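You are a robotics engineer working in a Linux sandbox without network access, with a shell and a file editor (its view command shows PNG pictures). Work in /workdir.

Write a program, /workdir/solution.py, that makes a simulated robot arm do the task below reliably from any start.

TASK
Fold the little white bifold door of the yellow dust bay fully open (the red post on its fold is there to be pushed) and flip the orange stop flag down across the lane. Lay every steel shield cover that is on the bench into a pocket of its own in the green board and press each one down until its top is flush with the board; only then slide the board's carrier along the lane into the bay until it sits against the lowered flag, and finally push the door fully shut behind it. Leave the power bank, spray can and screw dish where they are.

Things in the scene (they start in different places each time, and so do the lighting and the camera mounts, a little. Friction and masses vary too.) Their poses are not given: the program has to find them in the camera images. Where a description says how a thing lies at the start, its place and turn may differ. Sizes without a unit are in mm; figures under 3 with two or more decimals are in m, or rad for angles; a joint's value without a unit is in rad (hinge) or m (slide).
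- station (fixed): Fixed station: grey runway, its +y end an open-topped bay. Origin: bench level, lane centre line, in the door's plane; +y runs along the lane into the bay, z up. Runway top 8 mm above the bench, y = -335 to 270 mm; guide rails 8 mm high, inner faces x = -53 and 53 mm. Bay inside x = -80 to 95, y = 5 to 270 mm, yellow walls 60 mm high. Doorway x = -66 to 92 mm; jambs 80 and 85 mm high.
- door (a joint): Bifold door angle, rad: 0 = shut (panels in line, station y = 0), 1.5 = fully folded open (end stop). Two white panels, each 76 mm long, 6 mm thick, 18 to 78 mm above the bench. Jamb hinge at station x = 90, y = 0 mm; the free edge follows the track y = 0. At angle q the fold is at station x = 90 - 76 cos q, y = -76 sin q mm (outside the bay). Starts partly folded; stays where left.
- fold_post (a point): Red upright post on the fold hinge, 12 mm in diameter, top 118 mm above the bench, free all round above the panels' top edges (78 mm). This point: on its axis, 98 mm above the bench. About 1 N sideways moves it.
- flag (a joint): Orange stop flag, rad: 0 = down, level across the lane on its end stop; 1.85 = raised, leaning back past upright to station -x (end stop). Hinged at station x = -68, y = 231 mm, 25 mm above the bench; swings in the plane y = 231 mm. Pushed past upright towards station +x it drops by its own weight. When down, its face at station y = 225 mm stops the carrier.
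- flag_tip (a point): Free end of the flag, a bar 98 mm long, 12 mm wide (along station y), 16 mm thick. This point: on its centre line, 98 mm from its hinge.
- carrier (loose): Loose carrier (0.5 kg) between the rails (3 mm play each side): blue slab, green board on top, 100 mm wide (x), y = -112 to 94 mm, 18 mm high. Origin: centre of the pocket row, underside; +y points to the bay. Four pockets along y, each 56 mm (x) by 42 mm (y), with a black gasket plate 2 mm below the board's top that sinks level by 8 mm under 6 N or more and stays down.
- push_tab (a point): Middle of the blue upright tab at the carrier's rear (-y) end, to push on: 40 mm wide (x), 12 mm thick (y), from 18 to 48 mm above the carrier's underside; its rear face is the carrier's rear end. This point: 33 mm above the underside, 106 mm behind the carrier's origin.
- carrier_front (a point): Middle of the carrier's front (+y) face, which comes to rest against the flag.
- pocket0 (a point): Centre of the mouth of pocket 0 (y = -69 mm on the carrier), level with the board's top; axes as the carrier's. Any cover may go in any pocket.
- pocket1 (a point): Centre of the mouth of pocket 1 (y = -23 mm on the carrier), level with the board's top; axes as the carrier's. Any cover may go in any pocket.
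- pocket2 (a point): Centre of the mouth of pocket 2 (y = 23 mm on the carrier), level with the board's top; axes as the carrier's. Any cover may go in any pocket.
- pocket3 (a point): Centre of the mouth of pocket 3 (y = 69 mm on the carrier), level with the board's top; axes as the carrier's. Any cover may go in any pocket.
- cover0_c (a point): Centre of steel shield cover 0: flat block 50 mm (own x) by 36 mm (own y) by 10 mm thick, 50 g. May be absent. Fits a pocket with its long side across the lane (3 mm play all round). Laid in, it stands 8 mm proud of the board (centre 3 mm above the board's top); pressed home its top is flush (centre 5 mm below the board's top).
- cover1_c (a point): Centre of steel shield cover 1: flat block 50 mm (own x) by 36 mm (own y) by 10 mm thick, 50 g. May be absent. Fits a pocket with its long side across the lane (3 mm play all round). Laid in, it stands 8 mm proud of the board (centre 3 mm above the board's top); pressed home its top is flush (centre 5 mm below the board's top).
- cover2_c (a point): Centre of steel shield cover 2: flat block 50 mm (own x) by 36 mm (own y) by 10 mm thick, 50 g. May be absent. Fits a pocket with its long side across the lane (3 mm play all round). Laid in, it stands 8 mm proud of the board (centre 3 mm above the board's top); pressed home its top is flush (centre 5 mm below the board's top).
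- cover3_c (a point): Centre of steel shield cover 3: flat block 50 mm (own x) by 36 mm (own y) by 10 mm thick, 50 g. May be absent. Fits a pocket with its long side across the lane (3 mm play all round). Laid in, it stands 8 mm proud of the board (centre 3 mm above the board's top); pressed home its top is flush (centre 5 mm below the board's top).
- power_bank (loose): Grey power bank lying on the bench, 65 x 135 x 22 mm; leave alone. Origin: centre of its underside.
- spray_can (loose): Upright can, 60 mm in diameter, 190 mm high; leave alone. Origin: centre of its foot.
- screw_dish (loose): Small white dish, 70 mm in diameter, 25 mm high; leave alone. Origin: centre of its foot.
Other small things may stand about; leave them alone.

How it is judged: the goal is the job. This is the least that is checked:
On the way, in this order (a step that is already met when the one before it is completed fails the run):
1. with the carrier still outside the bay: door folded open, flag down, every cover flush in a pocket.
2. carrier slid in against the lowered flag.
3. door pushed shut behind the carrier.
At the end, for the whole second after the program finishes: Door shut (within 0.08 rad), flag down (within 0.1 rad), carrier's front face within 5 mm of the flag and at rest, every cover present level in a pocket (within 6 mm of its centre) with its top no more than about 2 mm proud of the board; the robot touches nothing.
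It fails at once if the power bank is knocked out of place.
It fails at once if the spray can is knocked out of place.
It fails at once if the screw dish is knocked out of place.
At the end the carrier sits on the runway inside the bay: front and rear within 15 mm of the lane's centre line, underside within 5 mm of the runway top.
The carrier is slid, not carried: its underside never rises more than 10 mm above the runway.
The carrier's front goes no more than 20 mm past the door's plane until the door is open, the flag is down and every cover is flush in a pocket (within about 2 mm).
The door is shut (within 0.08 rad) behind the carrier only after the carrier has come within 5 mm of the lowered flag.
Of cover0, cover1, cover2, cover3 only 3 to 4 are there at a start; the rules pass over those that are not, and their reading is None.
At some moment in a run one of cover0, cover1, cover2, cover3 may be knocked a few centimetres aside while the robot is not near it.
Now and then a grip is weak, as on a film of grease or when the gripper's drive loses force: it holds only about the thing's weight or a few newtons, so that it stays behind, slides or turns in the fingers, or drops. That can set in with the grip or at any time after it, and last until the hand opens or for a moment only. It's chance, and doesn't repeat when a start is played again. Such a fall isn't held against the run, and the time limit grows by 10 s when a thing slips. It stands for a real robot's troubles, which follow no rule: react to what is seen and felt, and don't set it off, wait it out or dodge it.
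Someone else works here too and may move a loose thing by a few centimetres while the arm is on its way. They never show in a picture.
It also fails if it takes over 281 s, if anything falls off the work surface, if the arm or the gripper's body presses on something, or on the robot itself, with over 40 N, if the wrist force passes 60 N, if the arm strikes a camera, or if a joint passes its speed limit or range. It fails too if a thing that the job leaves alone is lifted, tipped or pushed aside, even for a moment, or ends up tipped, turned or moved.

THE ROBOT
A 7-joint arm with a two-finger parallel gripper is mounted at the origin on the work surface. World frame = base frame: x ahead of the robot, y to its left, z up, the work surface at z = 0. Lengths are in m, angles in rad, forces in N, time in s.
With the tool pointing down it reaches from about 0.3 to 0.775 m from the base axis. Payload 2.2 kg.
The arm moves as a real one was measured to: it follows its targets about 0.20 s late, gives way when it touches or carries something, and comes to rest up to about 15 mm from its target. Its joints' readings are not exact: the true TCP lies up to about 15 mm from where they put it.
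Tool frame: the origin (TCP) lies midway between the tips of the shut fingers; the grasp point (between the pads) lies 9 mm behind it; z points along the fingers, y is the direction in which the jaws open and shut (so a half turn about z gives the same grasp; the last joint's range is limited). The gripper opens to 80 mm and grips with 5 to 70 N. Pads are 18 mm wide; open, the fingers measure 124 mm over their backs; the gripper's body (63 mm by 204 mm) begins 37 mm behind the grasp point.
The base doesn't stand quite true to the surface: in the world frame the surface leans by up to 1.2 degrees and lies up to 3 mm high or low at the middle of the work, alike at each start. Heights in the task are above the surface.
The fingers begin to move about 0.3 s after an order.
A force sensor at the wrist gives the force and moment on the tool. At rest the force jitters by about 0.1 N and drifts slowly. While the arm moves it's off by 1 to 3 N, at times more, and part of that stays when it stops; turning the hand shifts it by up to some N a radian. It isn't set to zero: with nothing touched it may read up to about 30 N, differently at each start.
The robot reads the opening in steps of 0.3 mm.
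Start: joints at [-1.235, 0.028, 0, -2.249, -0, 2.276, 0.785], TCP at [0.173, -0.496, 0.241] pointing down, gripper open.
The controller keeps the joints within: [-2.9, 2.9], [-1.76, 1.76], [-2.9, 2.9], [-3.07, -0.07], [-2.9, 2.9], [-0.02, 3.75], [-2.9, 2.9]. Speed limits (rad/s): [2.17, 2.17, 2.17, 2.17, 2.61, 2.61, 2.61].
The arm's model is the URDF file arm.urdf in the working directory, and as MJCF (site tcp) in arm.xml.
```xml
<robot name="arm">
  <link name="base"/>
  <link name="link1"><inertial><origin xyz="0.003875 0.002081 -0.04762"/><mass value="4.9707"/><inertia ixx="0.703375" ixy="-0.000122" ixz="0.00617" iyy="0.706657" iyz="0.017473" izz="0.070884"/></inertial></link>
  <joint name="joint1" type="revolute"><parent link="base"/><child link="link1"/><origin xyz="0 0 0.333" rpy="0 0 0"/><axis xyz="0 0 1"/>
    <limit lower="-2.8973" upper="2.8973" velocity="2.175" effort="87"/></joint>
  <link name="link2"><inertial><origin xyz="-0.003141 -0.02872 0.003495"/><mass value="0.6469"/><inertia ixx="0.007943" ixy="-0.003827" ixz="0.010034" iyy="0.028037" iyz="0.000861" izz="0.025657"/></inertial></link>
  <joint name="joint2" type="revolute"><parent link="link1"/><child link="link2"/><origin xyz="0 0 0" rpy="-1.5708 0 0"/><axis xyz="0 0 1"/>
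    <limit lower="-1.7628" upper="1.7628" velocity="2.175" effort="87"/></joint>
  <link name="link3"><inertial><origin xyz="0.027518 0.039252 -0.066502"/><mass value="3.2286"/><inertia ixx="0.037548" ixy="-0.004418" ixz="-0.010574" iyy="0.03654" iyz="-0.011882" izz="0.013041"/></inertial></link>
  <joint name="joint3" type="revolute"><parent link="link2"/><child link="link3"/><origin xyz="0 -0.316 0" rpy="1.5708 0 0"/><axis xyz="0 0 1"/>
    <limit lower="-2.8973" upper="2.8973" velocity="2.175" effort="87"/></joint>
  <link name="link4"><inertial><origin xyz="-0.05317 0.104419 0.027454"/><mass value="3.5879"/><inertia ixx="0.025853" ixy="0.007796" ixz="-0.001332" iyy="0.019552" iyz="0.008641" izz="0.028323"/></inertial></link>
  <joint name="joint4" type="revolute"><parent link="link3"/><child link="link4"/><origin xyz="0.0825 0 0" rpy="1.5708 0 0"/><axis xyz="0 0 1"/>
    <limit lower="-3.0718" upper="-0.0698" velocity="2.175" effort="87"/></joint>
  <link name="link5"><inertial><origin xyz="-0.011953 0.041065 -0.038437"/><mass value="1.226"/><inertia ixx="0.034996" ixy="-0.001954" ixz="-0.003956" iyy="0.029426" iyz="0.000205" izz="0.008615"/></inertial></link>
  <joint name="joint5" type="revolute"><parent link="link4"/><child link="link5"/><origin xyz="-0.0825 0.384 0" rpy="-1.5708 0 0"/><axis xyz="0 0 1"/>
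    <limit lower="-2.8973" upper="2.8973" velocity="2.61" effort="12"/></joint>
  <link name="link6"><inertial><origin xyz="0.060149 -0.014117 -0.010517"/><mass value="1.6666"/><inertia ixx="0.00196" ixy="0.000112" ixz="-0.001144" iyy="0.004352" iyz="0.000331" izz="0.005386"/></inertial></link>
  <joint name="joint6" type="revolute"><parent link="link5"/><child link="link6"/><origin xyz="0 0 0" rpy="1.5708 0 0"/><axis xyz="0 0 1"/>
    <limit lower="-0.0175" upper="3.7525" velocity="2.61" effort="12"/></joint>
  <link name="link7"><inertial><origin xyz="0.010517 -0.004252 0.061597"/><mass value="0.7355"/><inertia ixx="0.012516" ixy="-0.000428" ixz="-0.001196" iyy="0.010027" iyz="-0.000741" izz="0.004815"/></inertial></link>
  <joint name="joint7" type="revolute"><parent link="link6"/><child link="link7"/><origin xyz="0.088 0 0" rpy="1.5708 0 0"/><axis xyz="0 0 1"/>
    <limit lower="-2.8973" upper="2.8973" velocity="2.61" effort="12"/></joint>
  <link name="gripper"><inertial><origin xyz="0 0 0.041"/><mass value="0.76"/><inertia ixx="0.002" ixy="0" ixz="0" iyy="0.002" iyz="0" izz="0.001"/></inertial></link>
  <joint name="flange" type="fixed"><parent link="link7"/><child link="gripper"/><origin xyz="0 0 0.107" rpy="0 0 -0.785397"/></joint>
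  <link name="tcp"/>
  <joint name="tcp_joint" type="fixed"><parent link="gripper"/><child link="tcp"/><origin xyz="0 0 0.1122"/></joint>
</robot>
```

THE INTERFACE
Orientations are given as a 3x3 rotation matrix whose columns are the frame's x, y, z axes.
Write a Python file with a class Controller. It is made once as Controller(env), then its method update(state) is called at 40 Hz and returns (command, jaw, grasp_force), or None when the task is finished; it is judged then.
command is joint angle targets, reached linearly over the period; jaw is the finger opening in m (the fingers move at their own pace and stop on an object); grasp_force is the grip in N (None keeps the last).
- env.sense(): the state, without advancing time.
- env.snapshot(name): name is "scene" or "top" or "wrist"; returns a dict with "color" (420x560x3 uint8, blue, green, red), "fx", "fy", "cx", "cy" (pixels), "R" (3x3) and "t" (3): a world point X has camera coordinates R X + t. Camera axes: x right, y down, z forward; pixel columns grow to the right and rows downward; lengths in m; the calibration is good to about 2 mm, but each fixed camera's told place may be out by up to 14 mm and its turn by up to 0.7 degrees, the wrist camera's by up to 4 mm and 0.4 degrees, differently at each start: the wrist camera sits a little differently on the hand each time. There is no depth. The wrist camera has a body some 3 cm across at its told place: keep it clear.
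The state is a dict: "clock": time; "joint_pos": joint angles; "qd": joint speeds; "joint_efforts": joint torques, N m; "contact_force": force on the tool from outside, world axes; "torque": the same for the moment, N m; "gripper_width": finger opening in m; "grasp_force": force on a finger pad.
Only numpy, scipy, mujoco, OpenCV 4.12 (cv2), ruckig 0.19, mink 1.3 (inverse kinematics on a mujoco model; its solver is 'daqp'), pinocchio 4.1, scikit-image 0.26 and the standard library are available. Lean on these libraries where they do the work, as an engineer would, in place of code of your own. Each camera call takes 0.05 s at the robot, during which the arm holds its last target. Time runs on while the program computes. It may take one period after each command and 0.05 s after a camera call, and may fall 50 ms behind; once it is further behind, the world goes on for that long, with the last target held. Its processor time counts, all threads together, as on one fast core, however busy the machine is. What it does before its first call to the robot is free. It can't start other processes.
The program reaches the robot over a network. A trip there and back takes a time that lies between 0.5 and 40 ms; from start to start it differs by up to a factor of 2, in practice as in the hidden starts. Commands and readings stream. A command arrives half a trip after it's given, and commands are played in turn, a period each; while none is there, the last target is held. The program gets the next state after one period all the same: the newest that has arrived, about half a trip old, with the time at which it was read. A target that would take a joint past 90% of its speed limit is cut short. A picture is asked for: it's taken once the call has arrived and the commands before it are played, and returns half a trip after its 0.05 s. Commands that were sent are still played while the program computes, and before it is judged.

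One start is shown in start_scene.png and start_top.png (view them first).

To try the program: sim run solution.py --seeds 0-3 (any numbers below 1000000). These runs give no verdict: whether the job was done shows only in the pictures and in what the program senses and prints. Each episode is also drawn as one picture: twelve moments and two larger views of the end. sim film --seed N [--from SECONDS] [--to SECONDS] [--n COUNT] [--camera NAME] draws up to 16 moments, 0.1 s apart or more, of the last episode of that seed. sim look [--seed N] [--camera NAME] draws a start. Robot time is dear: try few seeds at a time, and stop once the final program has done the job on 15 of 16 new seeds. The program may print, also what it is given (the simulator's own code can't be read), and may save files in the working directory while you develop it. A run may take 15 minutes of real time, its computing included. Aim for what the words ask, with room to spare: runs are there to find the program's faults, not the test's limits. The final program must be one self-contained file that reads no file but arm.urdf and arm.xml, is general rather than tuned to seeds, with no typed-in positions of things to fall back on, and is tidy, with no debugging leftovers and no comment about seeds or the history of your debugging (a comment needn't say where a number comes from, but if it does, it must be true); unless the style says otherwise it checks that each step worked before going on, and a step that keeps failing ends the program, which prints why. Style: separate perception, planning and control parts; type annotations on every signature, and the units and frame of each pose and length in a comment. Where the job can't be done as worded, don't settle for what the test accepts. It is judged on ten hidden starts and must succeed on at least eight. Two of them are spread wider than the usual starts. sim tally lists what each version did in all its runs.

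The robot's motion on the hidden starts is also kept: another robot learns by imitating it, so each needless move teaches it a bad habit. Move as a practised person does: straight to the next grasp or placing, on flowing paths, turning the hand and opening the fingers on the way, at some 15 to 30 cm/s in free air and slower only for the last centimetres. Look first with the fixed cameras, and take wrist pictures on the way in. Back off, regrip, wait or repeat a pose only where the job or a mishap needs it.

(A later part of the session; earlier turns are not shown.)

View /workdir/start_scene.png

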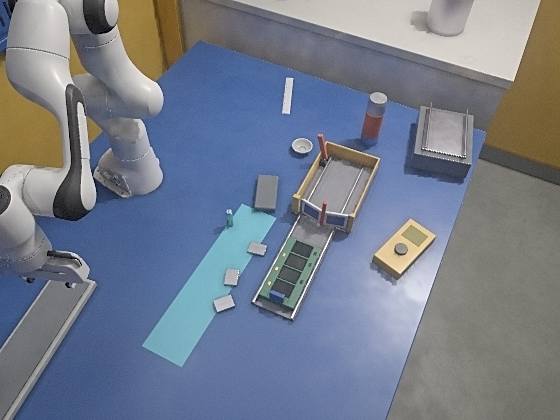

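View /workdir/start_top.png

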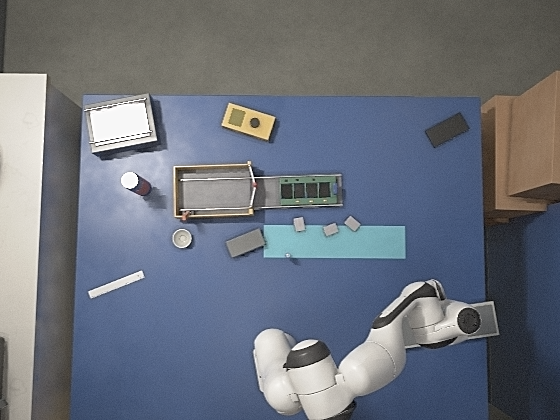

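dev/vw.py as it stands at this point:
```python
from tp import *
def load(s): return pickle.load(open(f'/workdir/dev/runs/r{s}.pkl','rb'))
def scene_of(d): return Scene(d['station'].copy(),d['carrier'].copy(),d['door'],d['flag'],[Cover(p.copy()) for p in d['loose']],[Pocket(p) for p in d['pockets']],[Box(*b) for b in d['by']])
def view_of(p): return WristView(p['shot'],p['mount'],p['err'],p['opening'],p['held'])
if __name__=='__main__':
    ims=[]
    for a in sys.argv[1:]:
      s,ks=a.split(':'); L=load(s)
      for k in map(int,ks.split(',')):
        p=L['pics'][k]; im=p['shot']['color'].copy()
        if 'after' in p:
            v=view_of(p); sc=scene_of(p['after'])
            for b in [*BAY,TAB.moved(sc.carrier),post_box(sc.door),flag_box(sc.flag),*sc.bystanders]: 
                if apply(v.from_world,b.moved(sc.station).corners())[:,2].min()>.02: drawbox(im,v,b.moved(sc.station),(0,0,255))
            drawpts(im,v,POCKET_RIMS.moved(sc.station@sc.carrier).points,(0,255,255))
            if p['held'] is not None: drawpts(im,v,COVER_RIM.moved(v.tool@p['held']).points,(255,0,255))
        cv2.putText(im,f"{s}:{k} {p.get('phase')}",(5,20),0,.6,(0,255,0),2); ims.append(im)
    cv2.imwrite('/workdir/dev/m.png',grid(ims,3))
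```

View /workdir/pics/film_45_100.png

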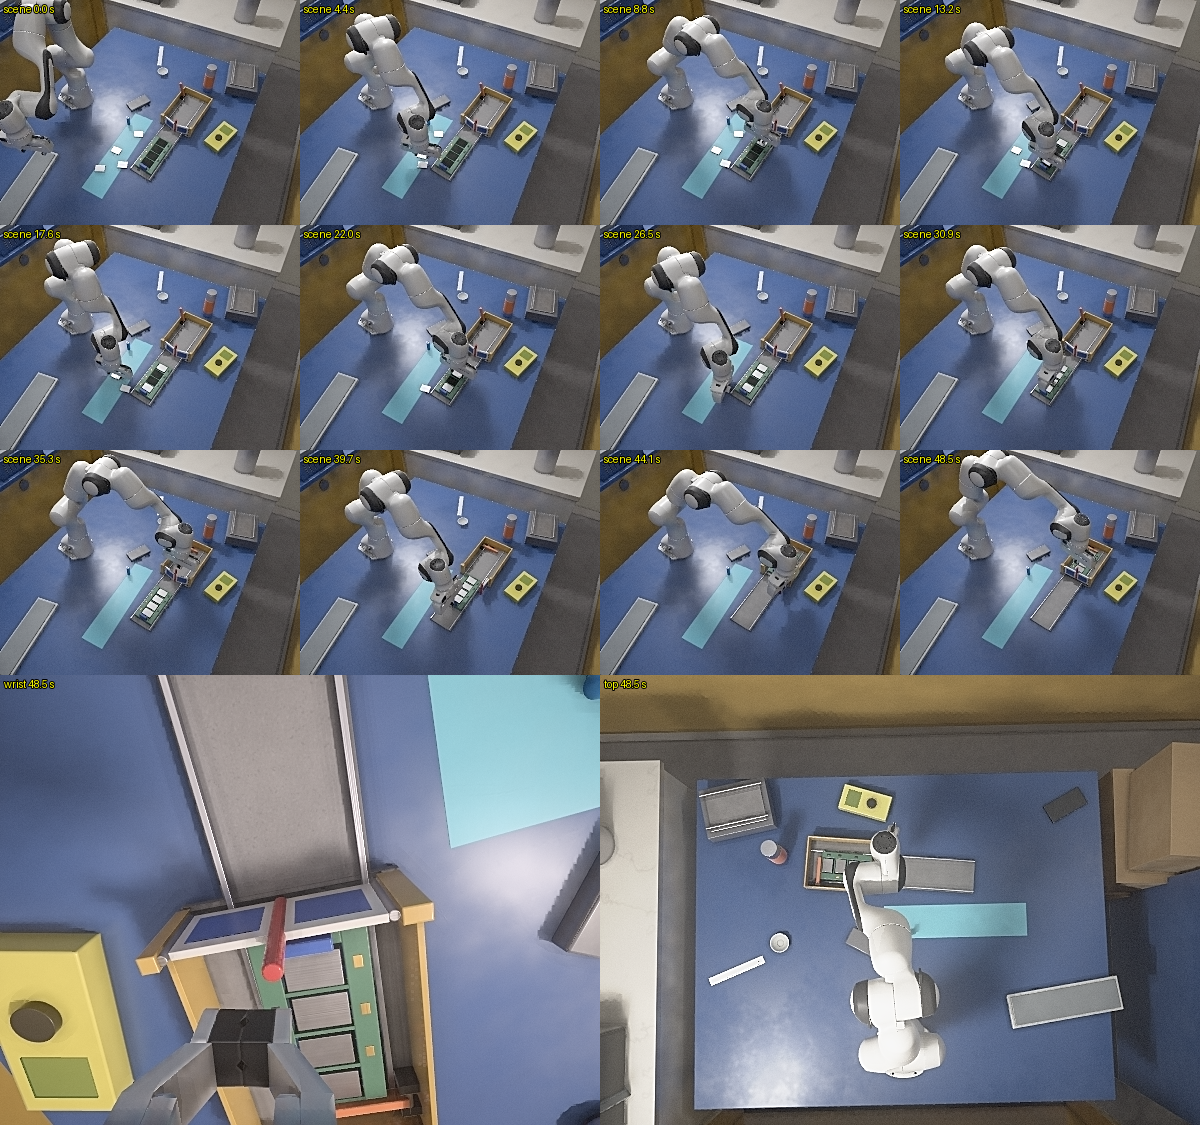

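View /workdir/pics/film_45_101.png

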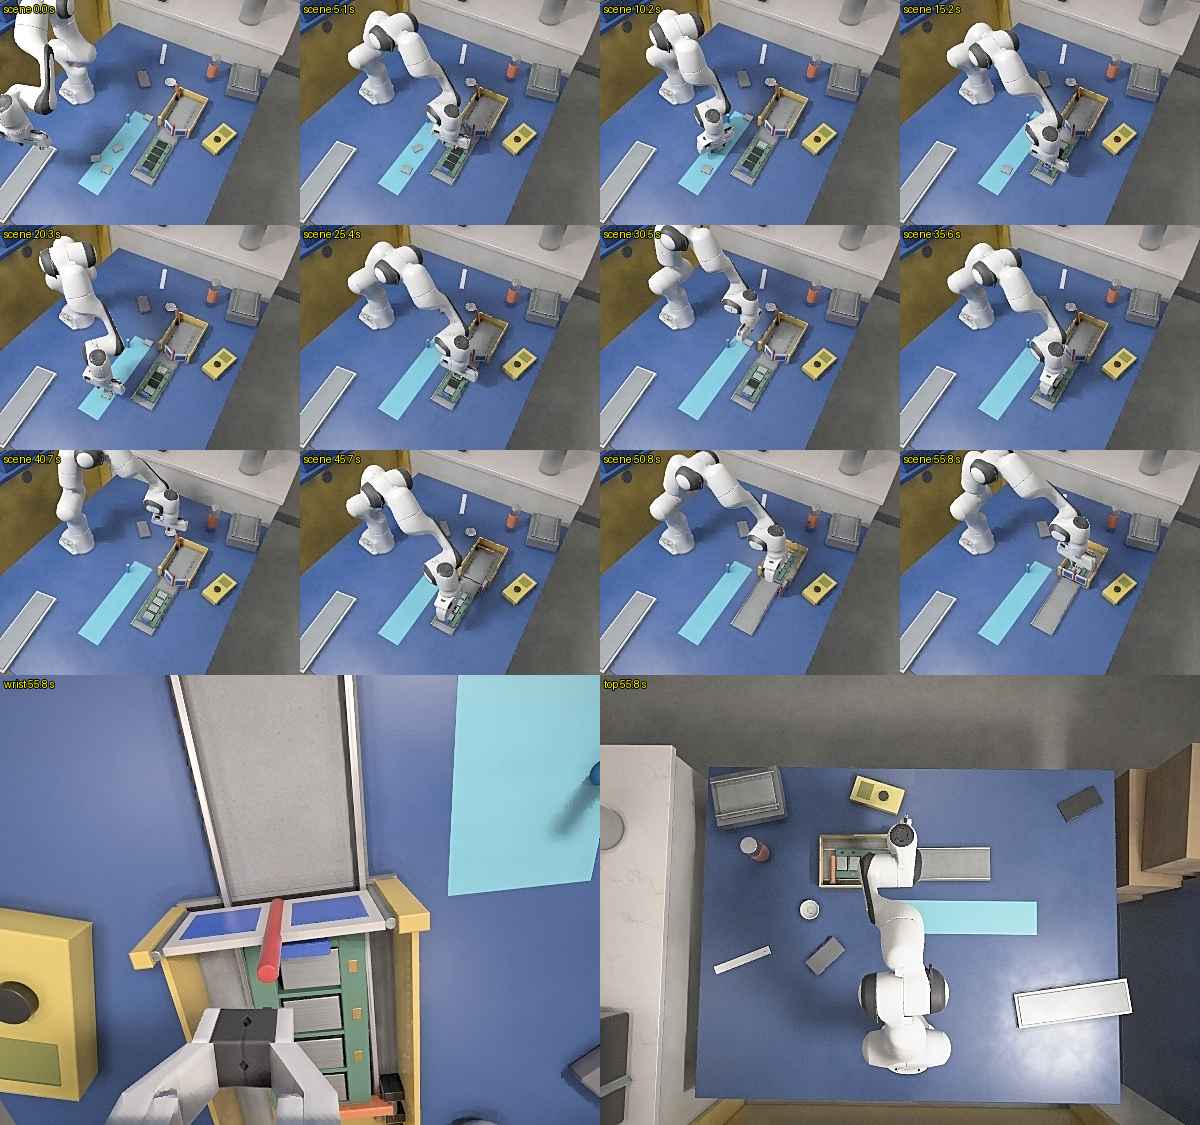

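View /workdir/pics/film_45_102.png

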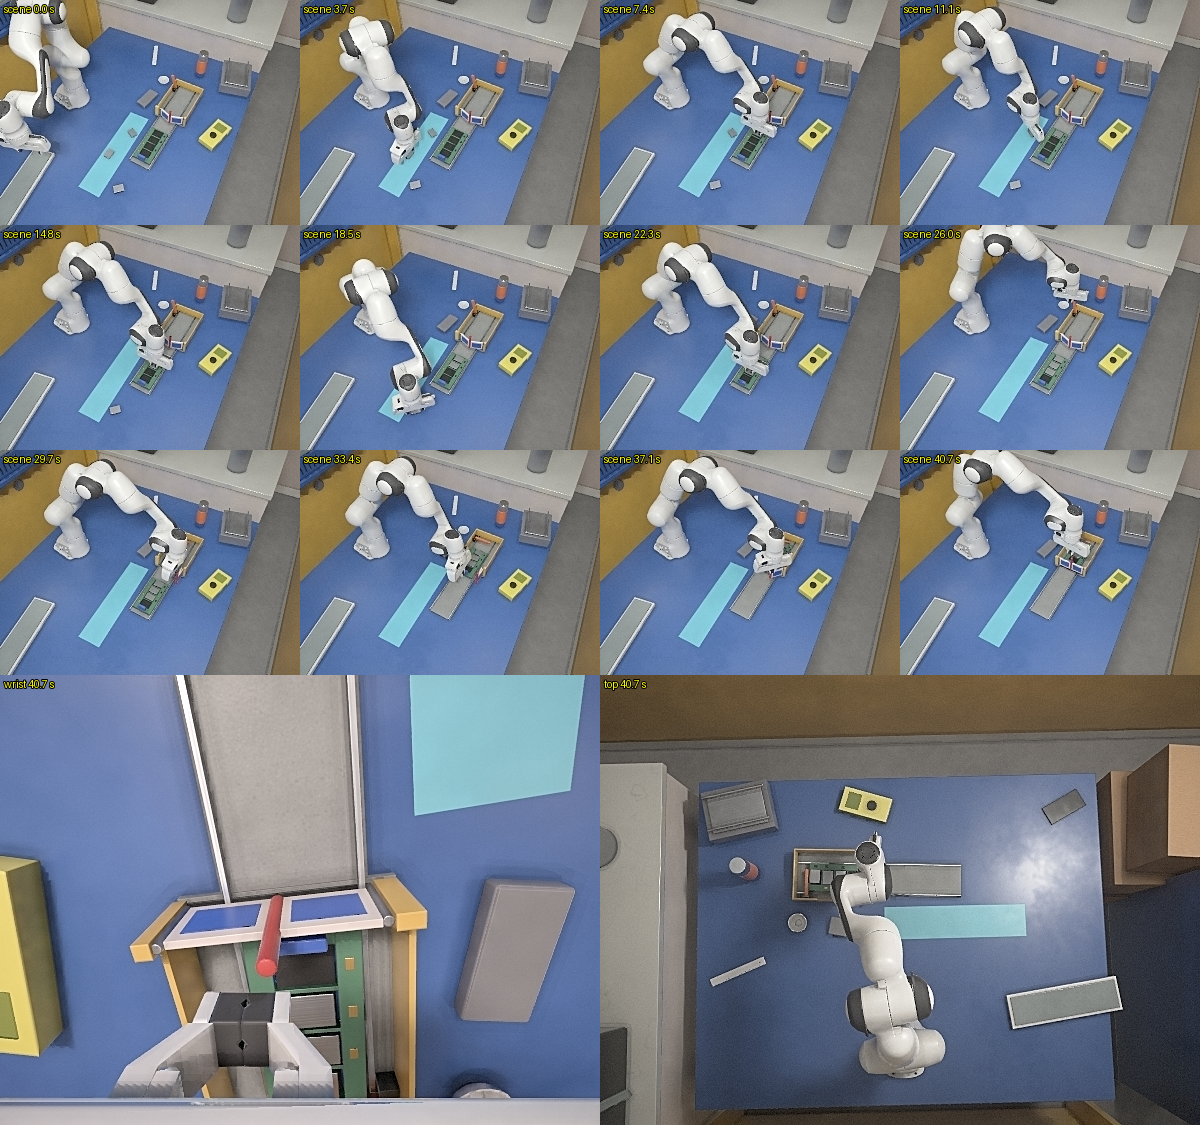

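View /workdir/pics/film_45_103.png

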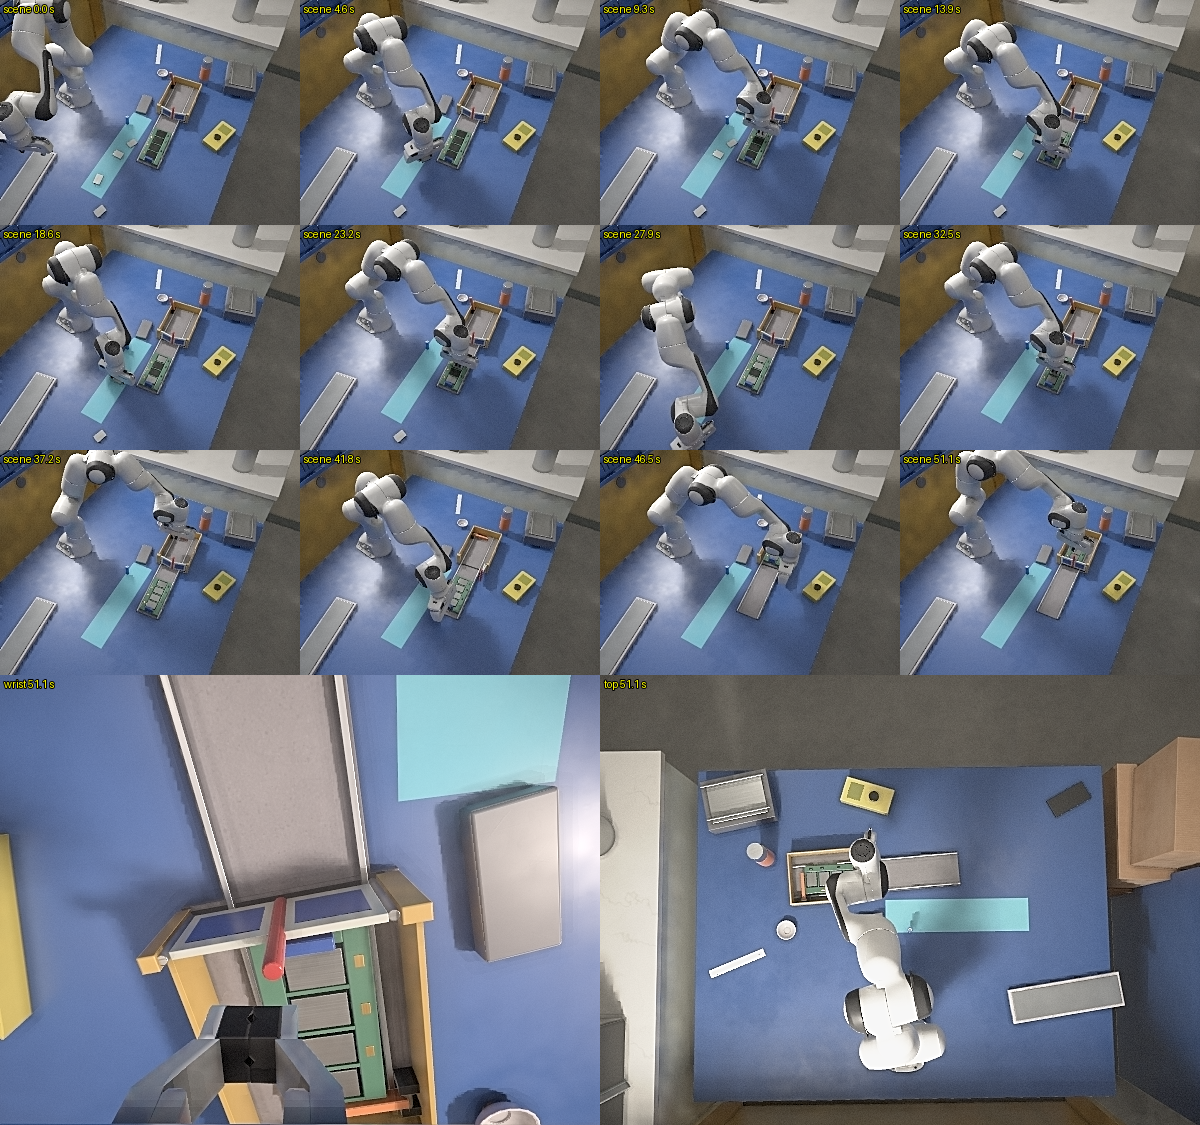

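```bash
cd /workdir && sim run solution.py --seeds 104-109; cat > dev/fm.py <<'E'
import sys,glob,cv2,numpy as np,os
rows=[]
for s in sys.argv[1:]:
    im=cv2.imread(max(glob.glob(f'/workdir/pics/film_*_{s}.png'),key=os.path.getmtime))
    z=lambda t:cv2.resize(t[25:225,70:290],(440,400),interpolation=cv2.INTER_CUBIC)
    r=np.hstack([z(im[0:225,0:300]),z(im[450:675,900:1200]),im[725:1125,0:600],im[725:1125,680:1140]]); cv2.putText(r,s,(5,25),0,.8,(0,255,0),2); rows.append(r)
cv2.imwrite('/workdir/dev/m.png',np.vstack(rows))
E
python dev/fm.py 104 105 106; cp dev/m.png dev/m1.png; python dev/fm.py 107 108 109
```

View /workdir/dev/m1.png

View /workdir/dev/m.png

```text
seed 104: ran (52.28 s, 0.06 s of it while the program computed)
  peaks (forces smoothed over 0.04 s; joint_speed as a share of its limit): {'wrist_N': 13.97, 'joint_speed': 0.62}; upsets: ['cover0 knocked at 36.2 s']
  printed:
    trying again: the cover slipped out of the fingers
    done: covers flush, carrier against the flag, door shut
seed 105: ran (42.41 s, 0.15 s of it while the program computed)
  peaks (forces smoothed over 0.04 s; joint_speed as a share of its limit): {'wrist_N': 14.92, 'joint_speed': 0.63}; upsets: ['cover0 was moved 29 mm at 1.8 s', 'cover1 knocked at 29.1 s']
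  printed:
    done: covers flush, carrier against the flag, door shut
seed 106: ran (43.56 s, 0.08 s of it while the program computed)
  peaks (forces smoothed over 0.04 s; joint_speed as a share of its limit): {'wrist_N': 12.38, 'joint_speed': 0.64}
  printed:
    done: covers flush, carrier against the flag, door shut
seed 107: ran (40.31 s, 0.13 s of it while the program computed)
  peaks (forces smoothed over 0.04 s; joint_speed as a share of its limit): {'wrist_N': 12.79, 'joint_speed': 0.66}
  printed:
    done: covers flush, carrier against the flag, door shut
seed 108: ran (56.09 s, 0.16 s of it while the program computed)
  peaks (forces smoothed over 0.04 s; joint_speed as a share of its limit): {'wrist_N': 15.79, 'joint_speed': 0.62}; upsets: ['cover0 was moved 27 mm at 1.5 s', 'cover1 knocked at 54.3 s']
  printed:
    done: covers flush, carrier against the flag, door shut
seed 109: ran (57.28 s, 0.17 s of it while the program computed)
  peaks (forces smoothed over 0.04 s; joint_speed as a share of its limit): {'wrist_N': 13.66, 'joint_speed': 0.57}
  printed:
    trying again: the cover slipped out of the fingers
    trying again: the cover slipped out of the fingers
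    done: covers flush, carrier against the flag, door shut
seed 104 drawn, picture: /workdir/pics/film_51_104.png
seed 105 drawn, picture: /workdir/pics/film_51_105.png
seed 106 drawn, picture: /workdir/pics/film_51_106.png
seed 107 drawn, picture: /workdir/pics/film_51_107.png
seed 108 drawn, picture: /workdir/pics/film_51_108.png
seed 109 drawn, picture: /workdir/pics/film_51_109.png
6 run
```

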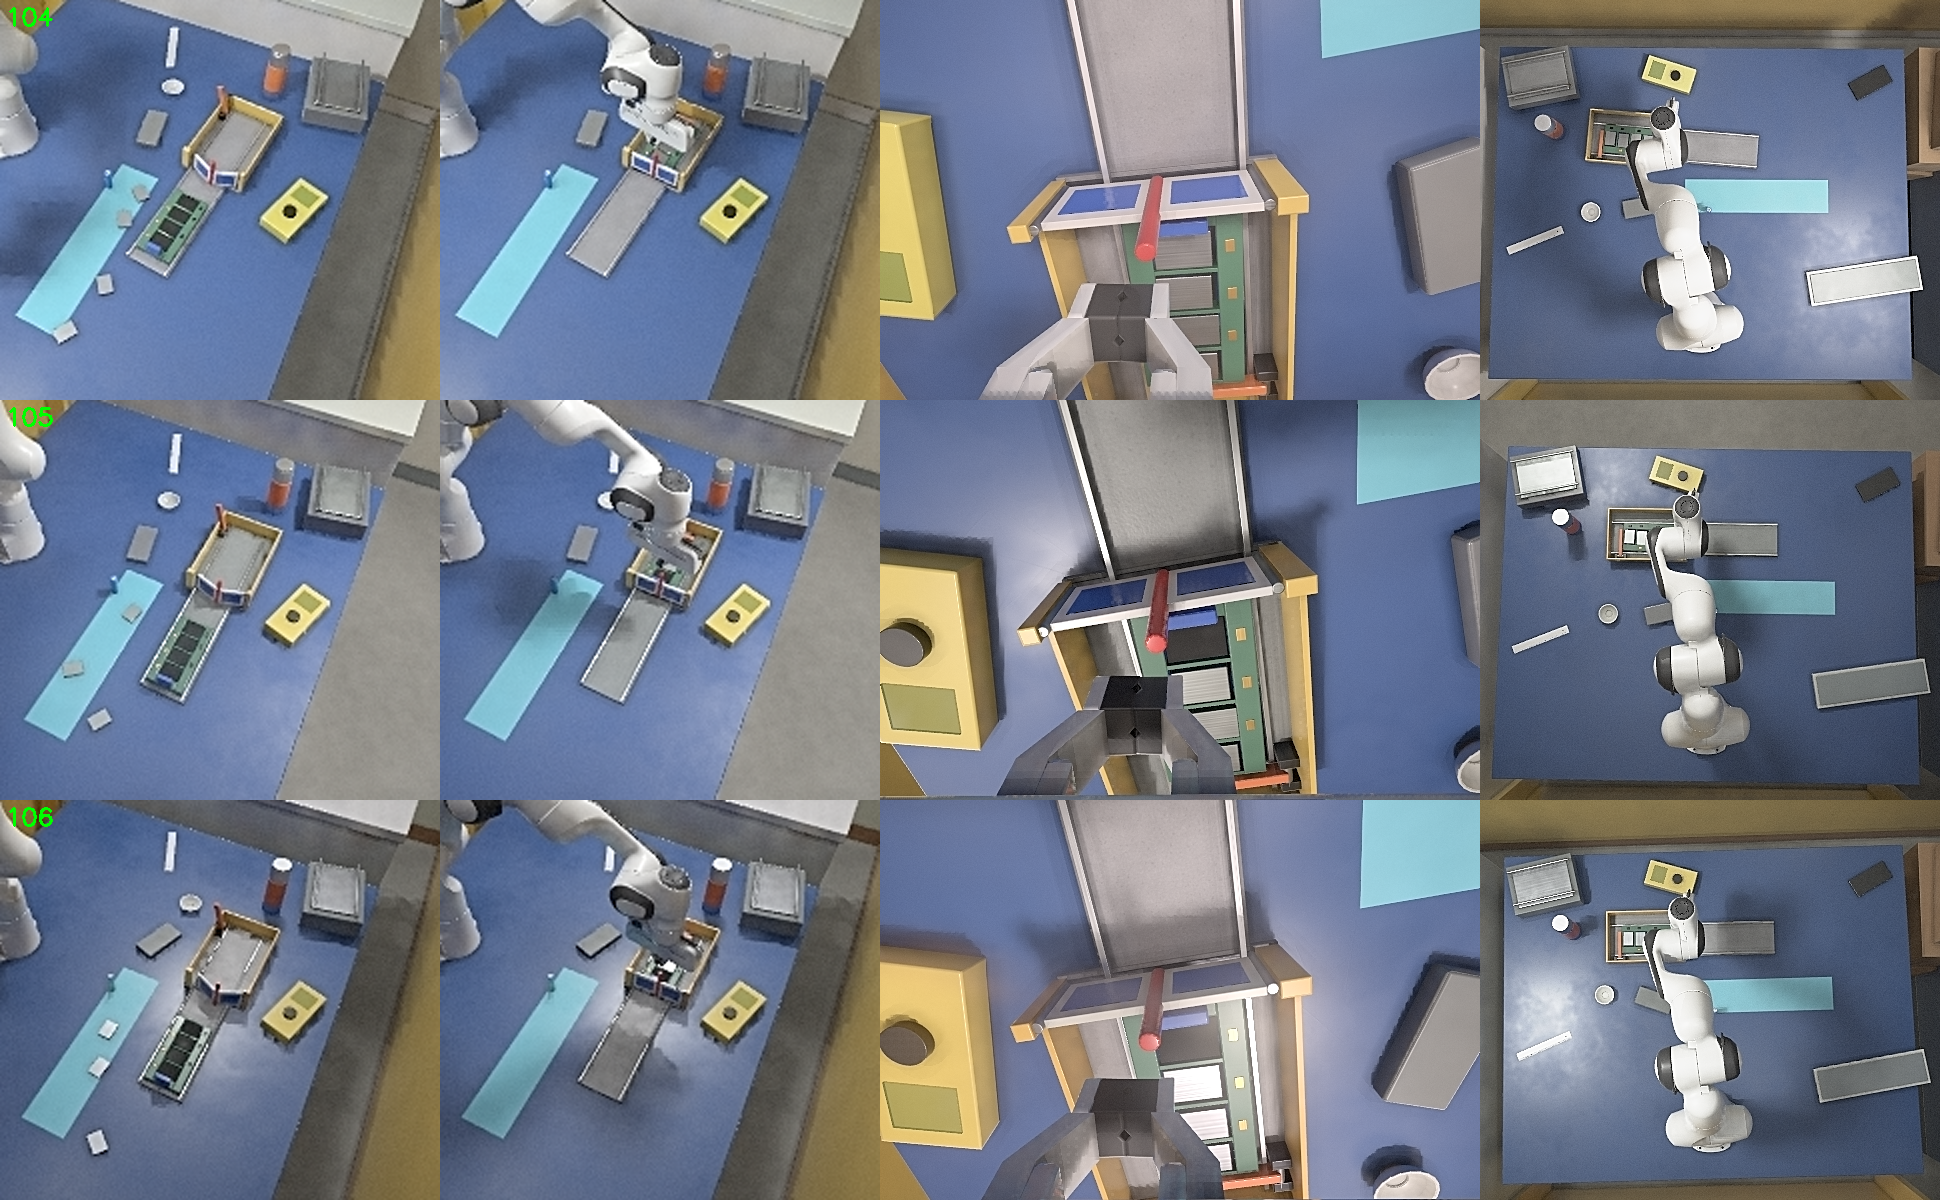

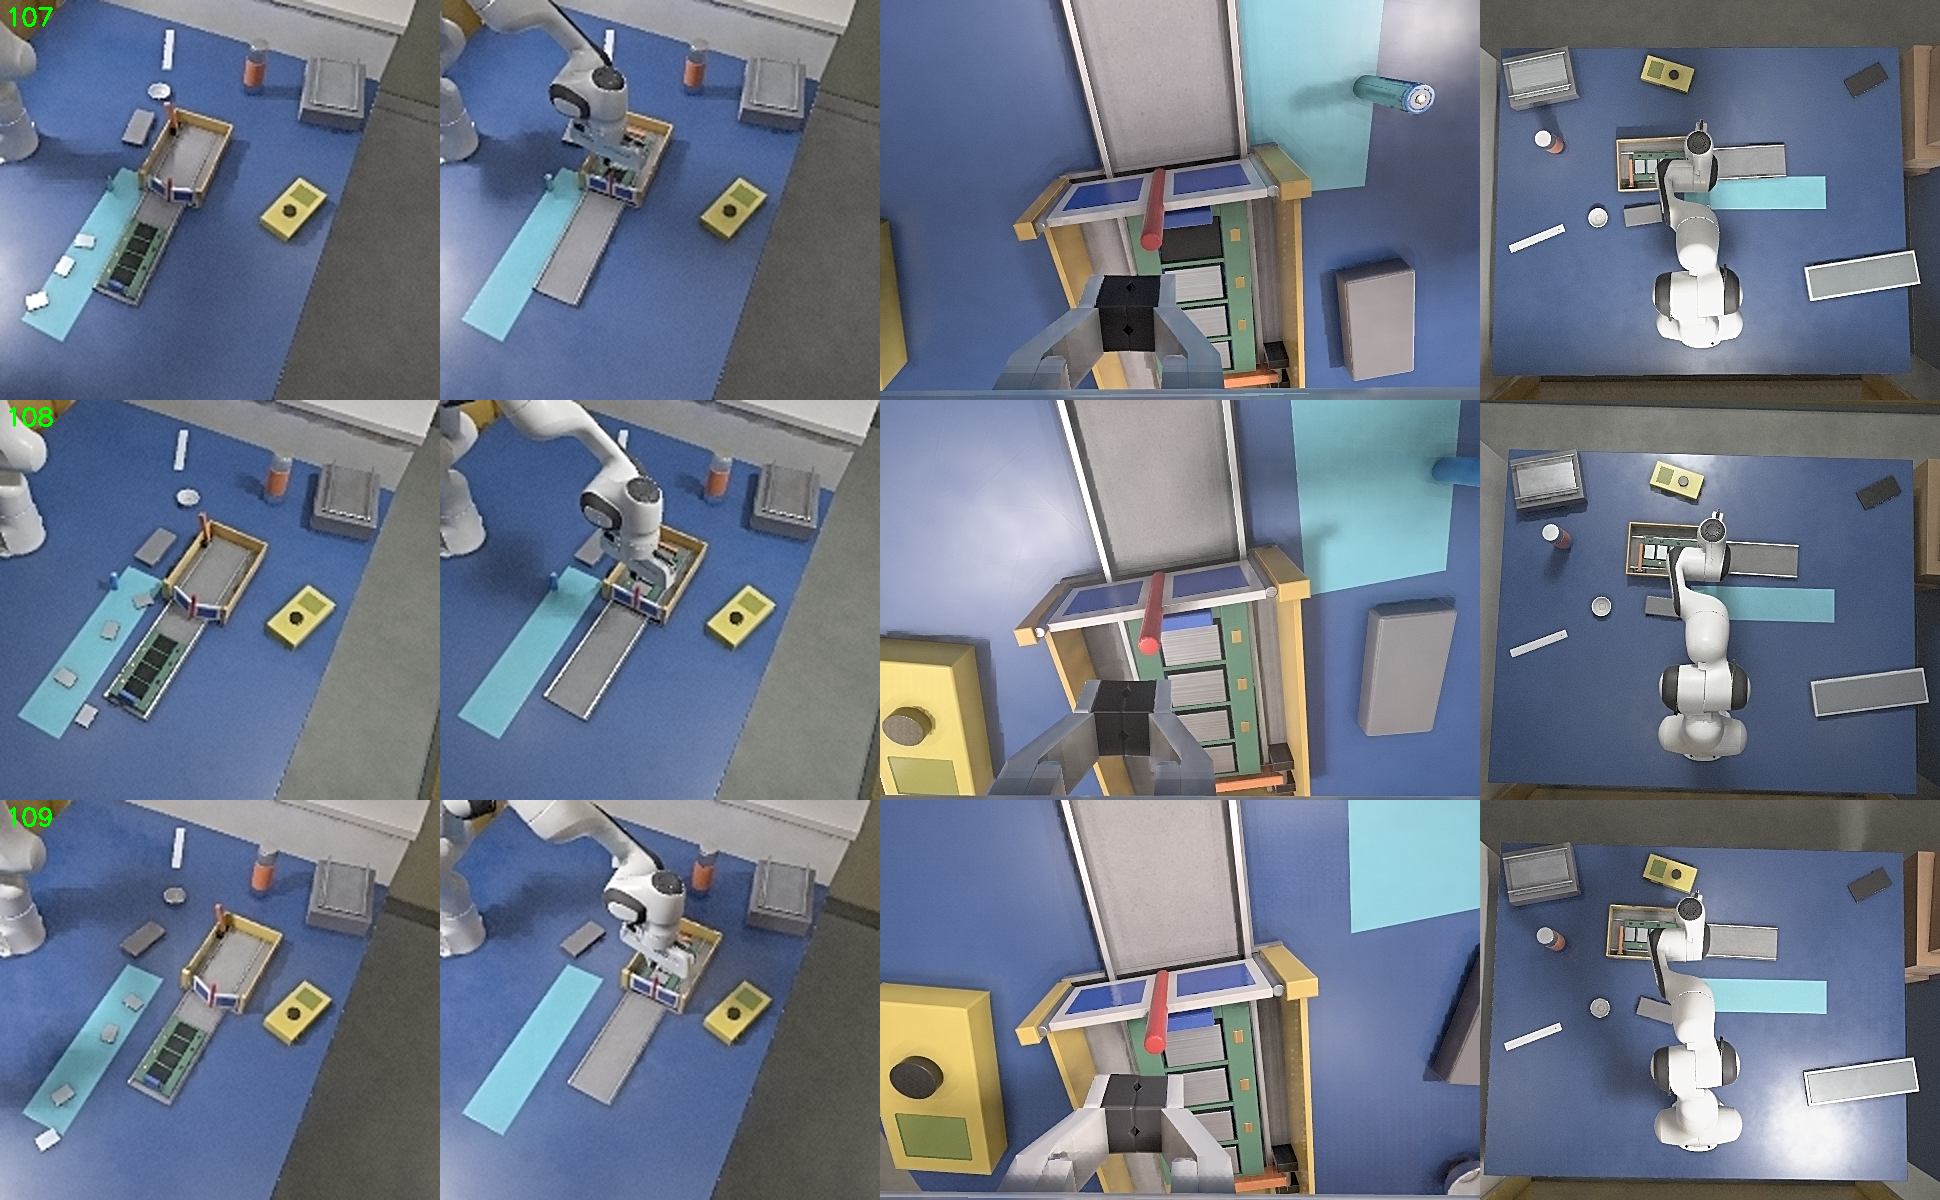

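```bash
cd /workdir && sim run solution.py --seeds 110-115; python dev/fm.py 110 111 112; cp dev/m.png dev/m1.png; python dev/fm.py 113 114 115
```

View /workdir/dev/m1.png

View /workdir/dev/m.png

```text
seed 110: ran (48.74 s, 0.14 s of it while the program computed)
  peaks (forces smoothed over 0.04 s; joint_speed as a share of its limit): {'wrist_N': 12.98, 'joint_speed': 0.58}
  printed:
    done: covers flush, carrier against the flag, door shut
seed 111: ran (40.79 s, 0.09 s of it while the program computed)
  peaks (forces smoothed over 0.04 s; joint_speed as a share of its limit): {'wrist_N': 13.15, 'joint_speed': 0.63}; upsets: ['cover0 knocked at 16.2 s']
  printed:
    done: covers flush, carrier against the flag, door shut
seed 112: ran (57.39 s, 0.05 s of it while the program computed)
  peaks (forces smoothed over 0.04 s; joint_speed as a share of its limit): {'wrist_N': 12.72, 'joint_speed': 0.58}; upsets: ['cover0 knocked at 53.8 s']
  printed:
    done: covers flush, carrier against the flag, door shut
seed 113: ran (43.75 s, 0.09 s of it while the program computed)
  peaks (forces smoothed over 0.04 s; joint_speed as a share of its limit): {'wrist_N': 12.12, 'joint_speed': 0.66}
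  printed:
    done: covers flush, carrier against the flag, door shut
seed 114: ran (61.31 s, 0.15 s of it while the program computed)
  peaks (forces smoothed over 0.04 s; joint_speed as a share of its limit): {'wrist_N': 13.51, 'joint_speed': 0.62}; upsets: ['cover0 knocked at 28.8 s']
  printed:
    trying again: the cover missed its pocket
    trying again: the cover slipped out of the fingers
    done: covers flush, carrier against the flag, door shut
seed 115: ran (51.38 s, 0.07 s of it while the program computed)
  peaks (forces smoothed over 0.04 s; joint_speed as a share of its limit): {'wrist_N': 12.65, 'joint_speed': 0.64}; upsets: ['cover0 knocked at 35.3 s']
  printed:
    done: covers flush, carrier against the flag, door shut
seed 110 drawn, picture: /workdir/pics/film_57_110.png
seed 111 drawn, picture: /workdir/pics/film_57_111.png
seed 112 drawn, picture: /workdir/pics/film_57_112.png
seed 113 drawn, picture: /workdir/pics/film_57_113.png
seed 114 drawn, picture: /workdir/pics/film_57_114.png
seed 115 drawn, picture: /workdir/pics/film_57_115.png
6 run
```

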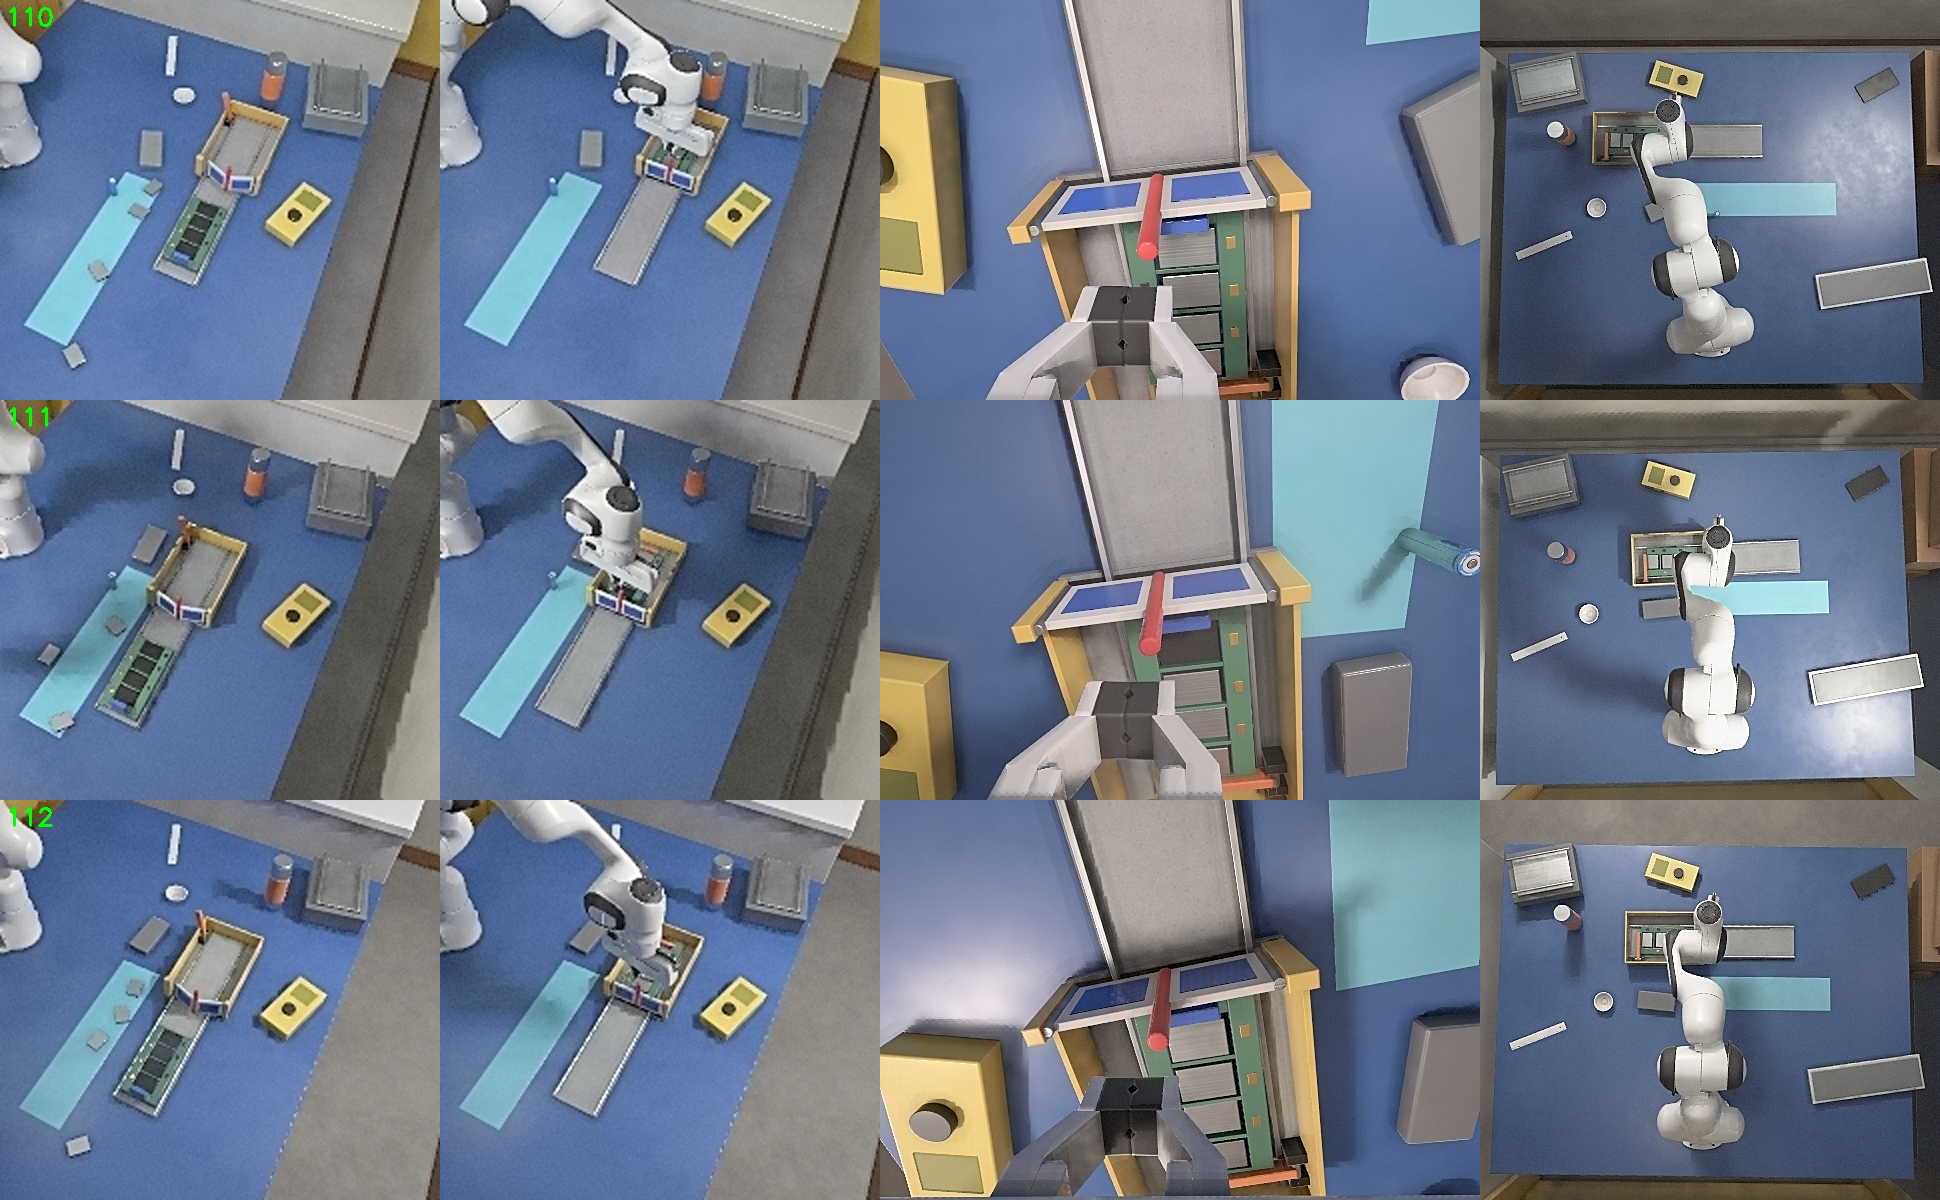

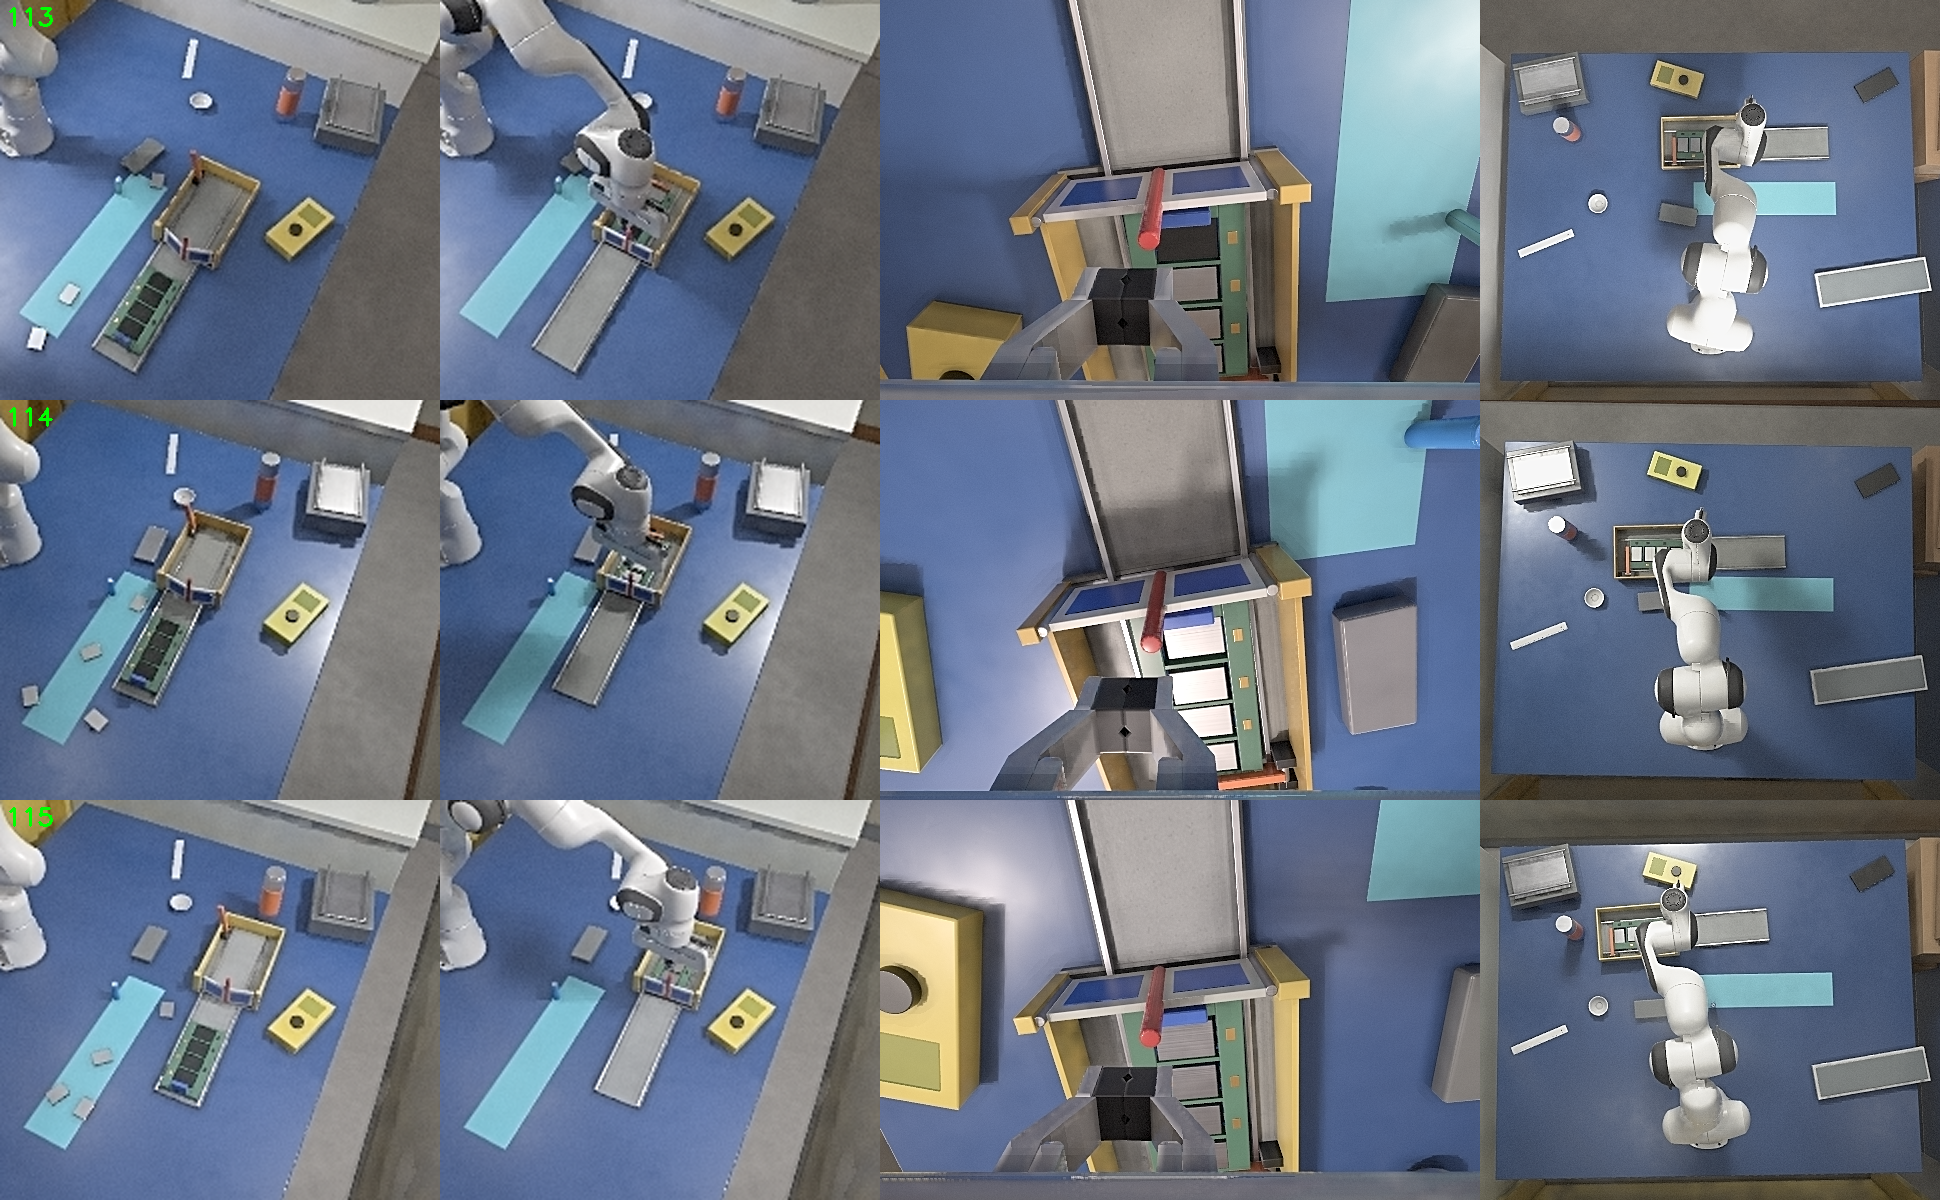

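```bash
cd /workdir && md5sum solution.py; grep -n -i -E "seed|debug|todo|open\(|pickle|imwrite" solution.py; grep -n "print(" solution.py; grep -n "from_xml" solution.py; sim tally | tail -40
```

```text
b4ffb34fa34c00d44556a0a81d45dc01  solution.py
1527:                print(f"trying again: {reason}")
1629:                print(f"trying again: {mishap}")
2011:            print("done: covers flush, carrier against the flag, door shut")
2013:            print(f"stopped: {failure}")
1387:        self.model = mujoco.MjModel.from_xml_path("arm.xml")
version 1, dev/probe0.py: 1 runs, on seeds 0; peak wrist force 0 N, highest fall 0 mm, largest shift of a thing to be left alone 0 mm
version 2, dev/probe1.py: 1 runs, on seeds 0; peak wrist force 1 N, highest fall 0 mm, largest shift of a thing to be left alone 0 mm
version 3, dev/probe0.py: 20 runs, on seeds 0-19; peak wrist force 0 N, highest fall 0 mm, largest shift of a thing to be left alone 0 mm
version 4, dev/dbg.py: 1 runs, on seeds 1; peak wrist force 23 N, highest fall 1 mm, largest shift of a thing to be left alone 0 mm
version 5, dev/dbg.py: 2 runs, on seeds 1,3; peak wrist force 15 N, highest fall 0 mm, largest shift of a thing to be left alone 0 mm
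version 6, dev/dbg.py: 3 runs, on seeds 0,9,17; peak wrist force 13 N, highest fall 4 mm, largest shift of a thing to be left alone 0 mm
version 7, dev/dbg.py: 3 runs, on seeds 0,9,17; peak wrist force 43 N, highest fall 458 mm, largest shift of a thing to be left alone 107 mm
version 8, dev/dbg.py: 3 runs, on seeds 2,10,17; peak wrist force 14 N, highest fall 0 mm, largest shift of a thing to be left alone 0 mm
version 9, dev/dbg.py: 4 runs, on seeds 5,14,50,58; peak wrist force 14 N, highest fall 0 mm, largest shift of a thing to be left alone 0 mm
version 10, dev/dbg.py: 2 runs, on seeds 1,7; peak wrist force 15 N, highest fall 33 mm, largest shift of a thing to be left alone 0 mm
version 11, dev/dbg.py: 1 runs, on seeds 7; peak wrist force 13 N, highest fall 27 mm, largest shift of a thing to be left alone 0 mm
version 12, solution.py as it stands: 16 runs, on seeds 100-115; peak wrist force 16 N, highest fall 0 mm, largest shift of a thing to be left alone 0 mm
```

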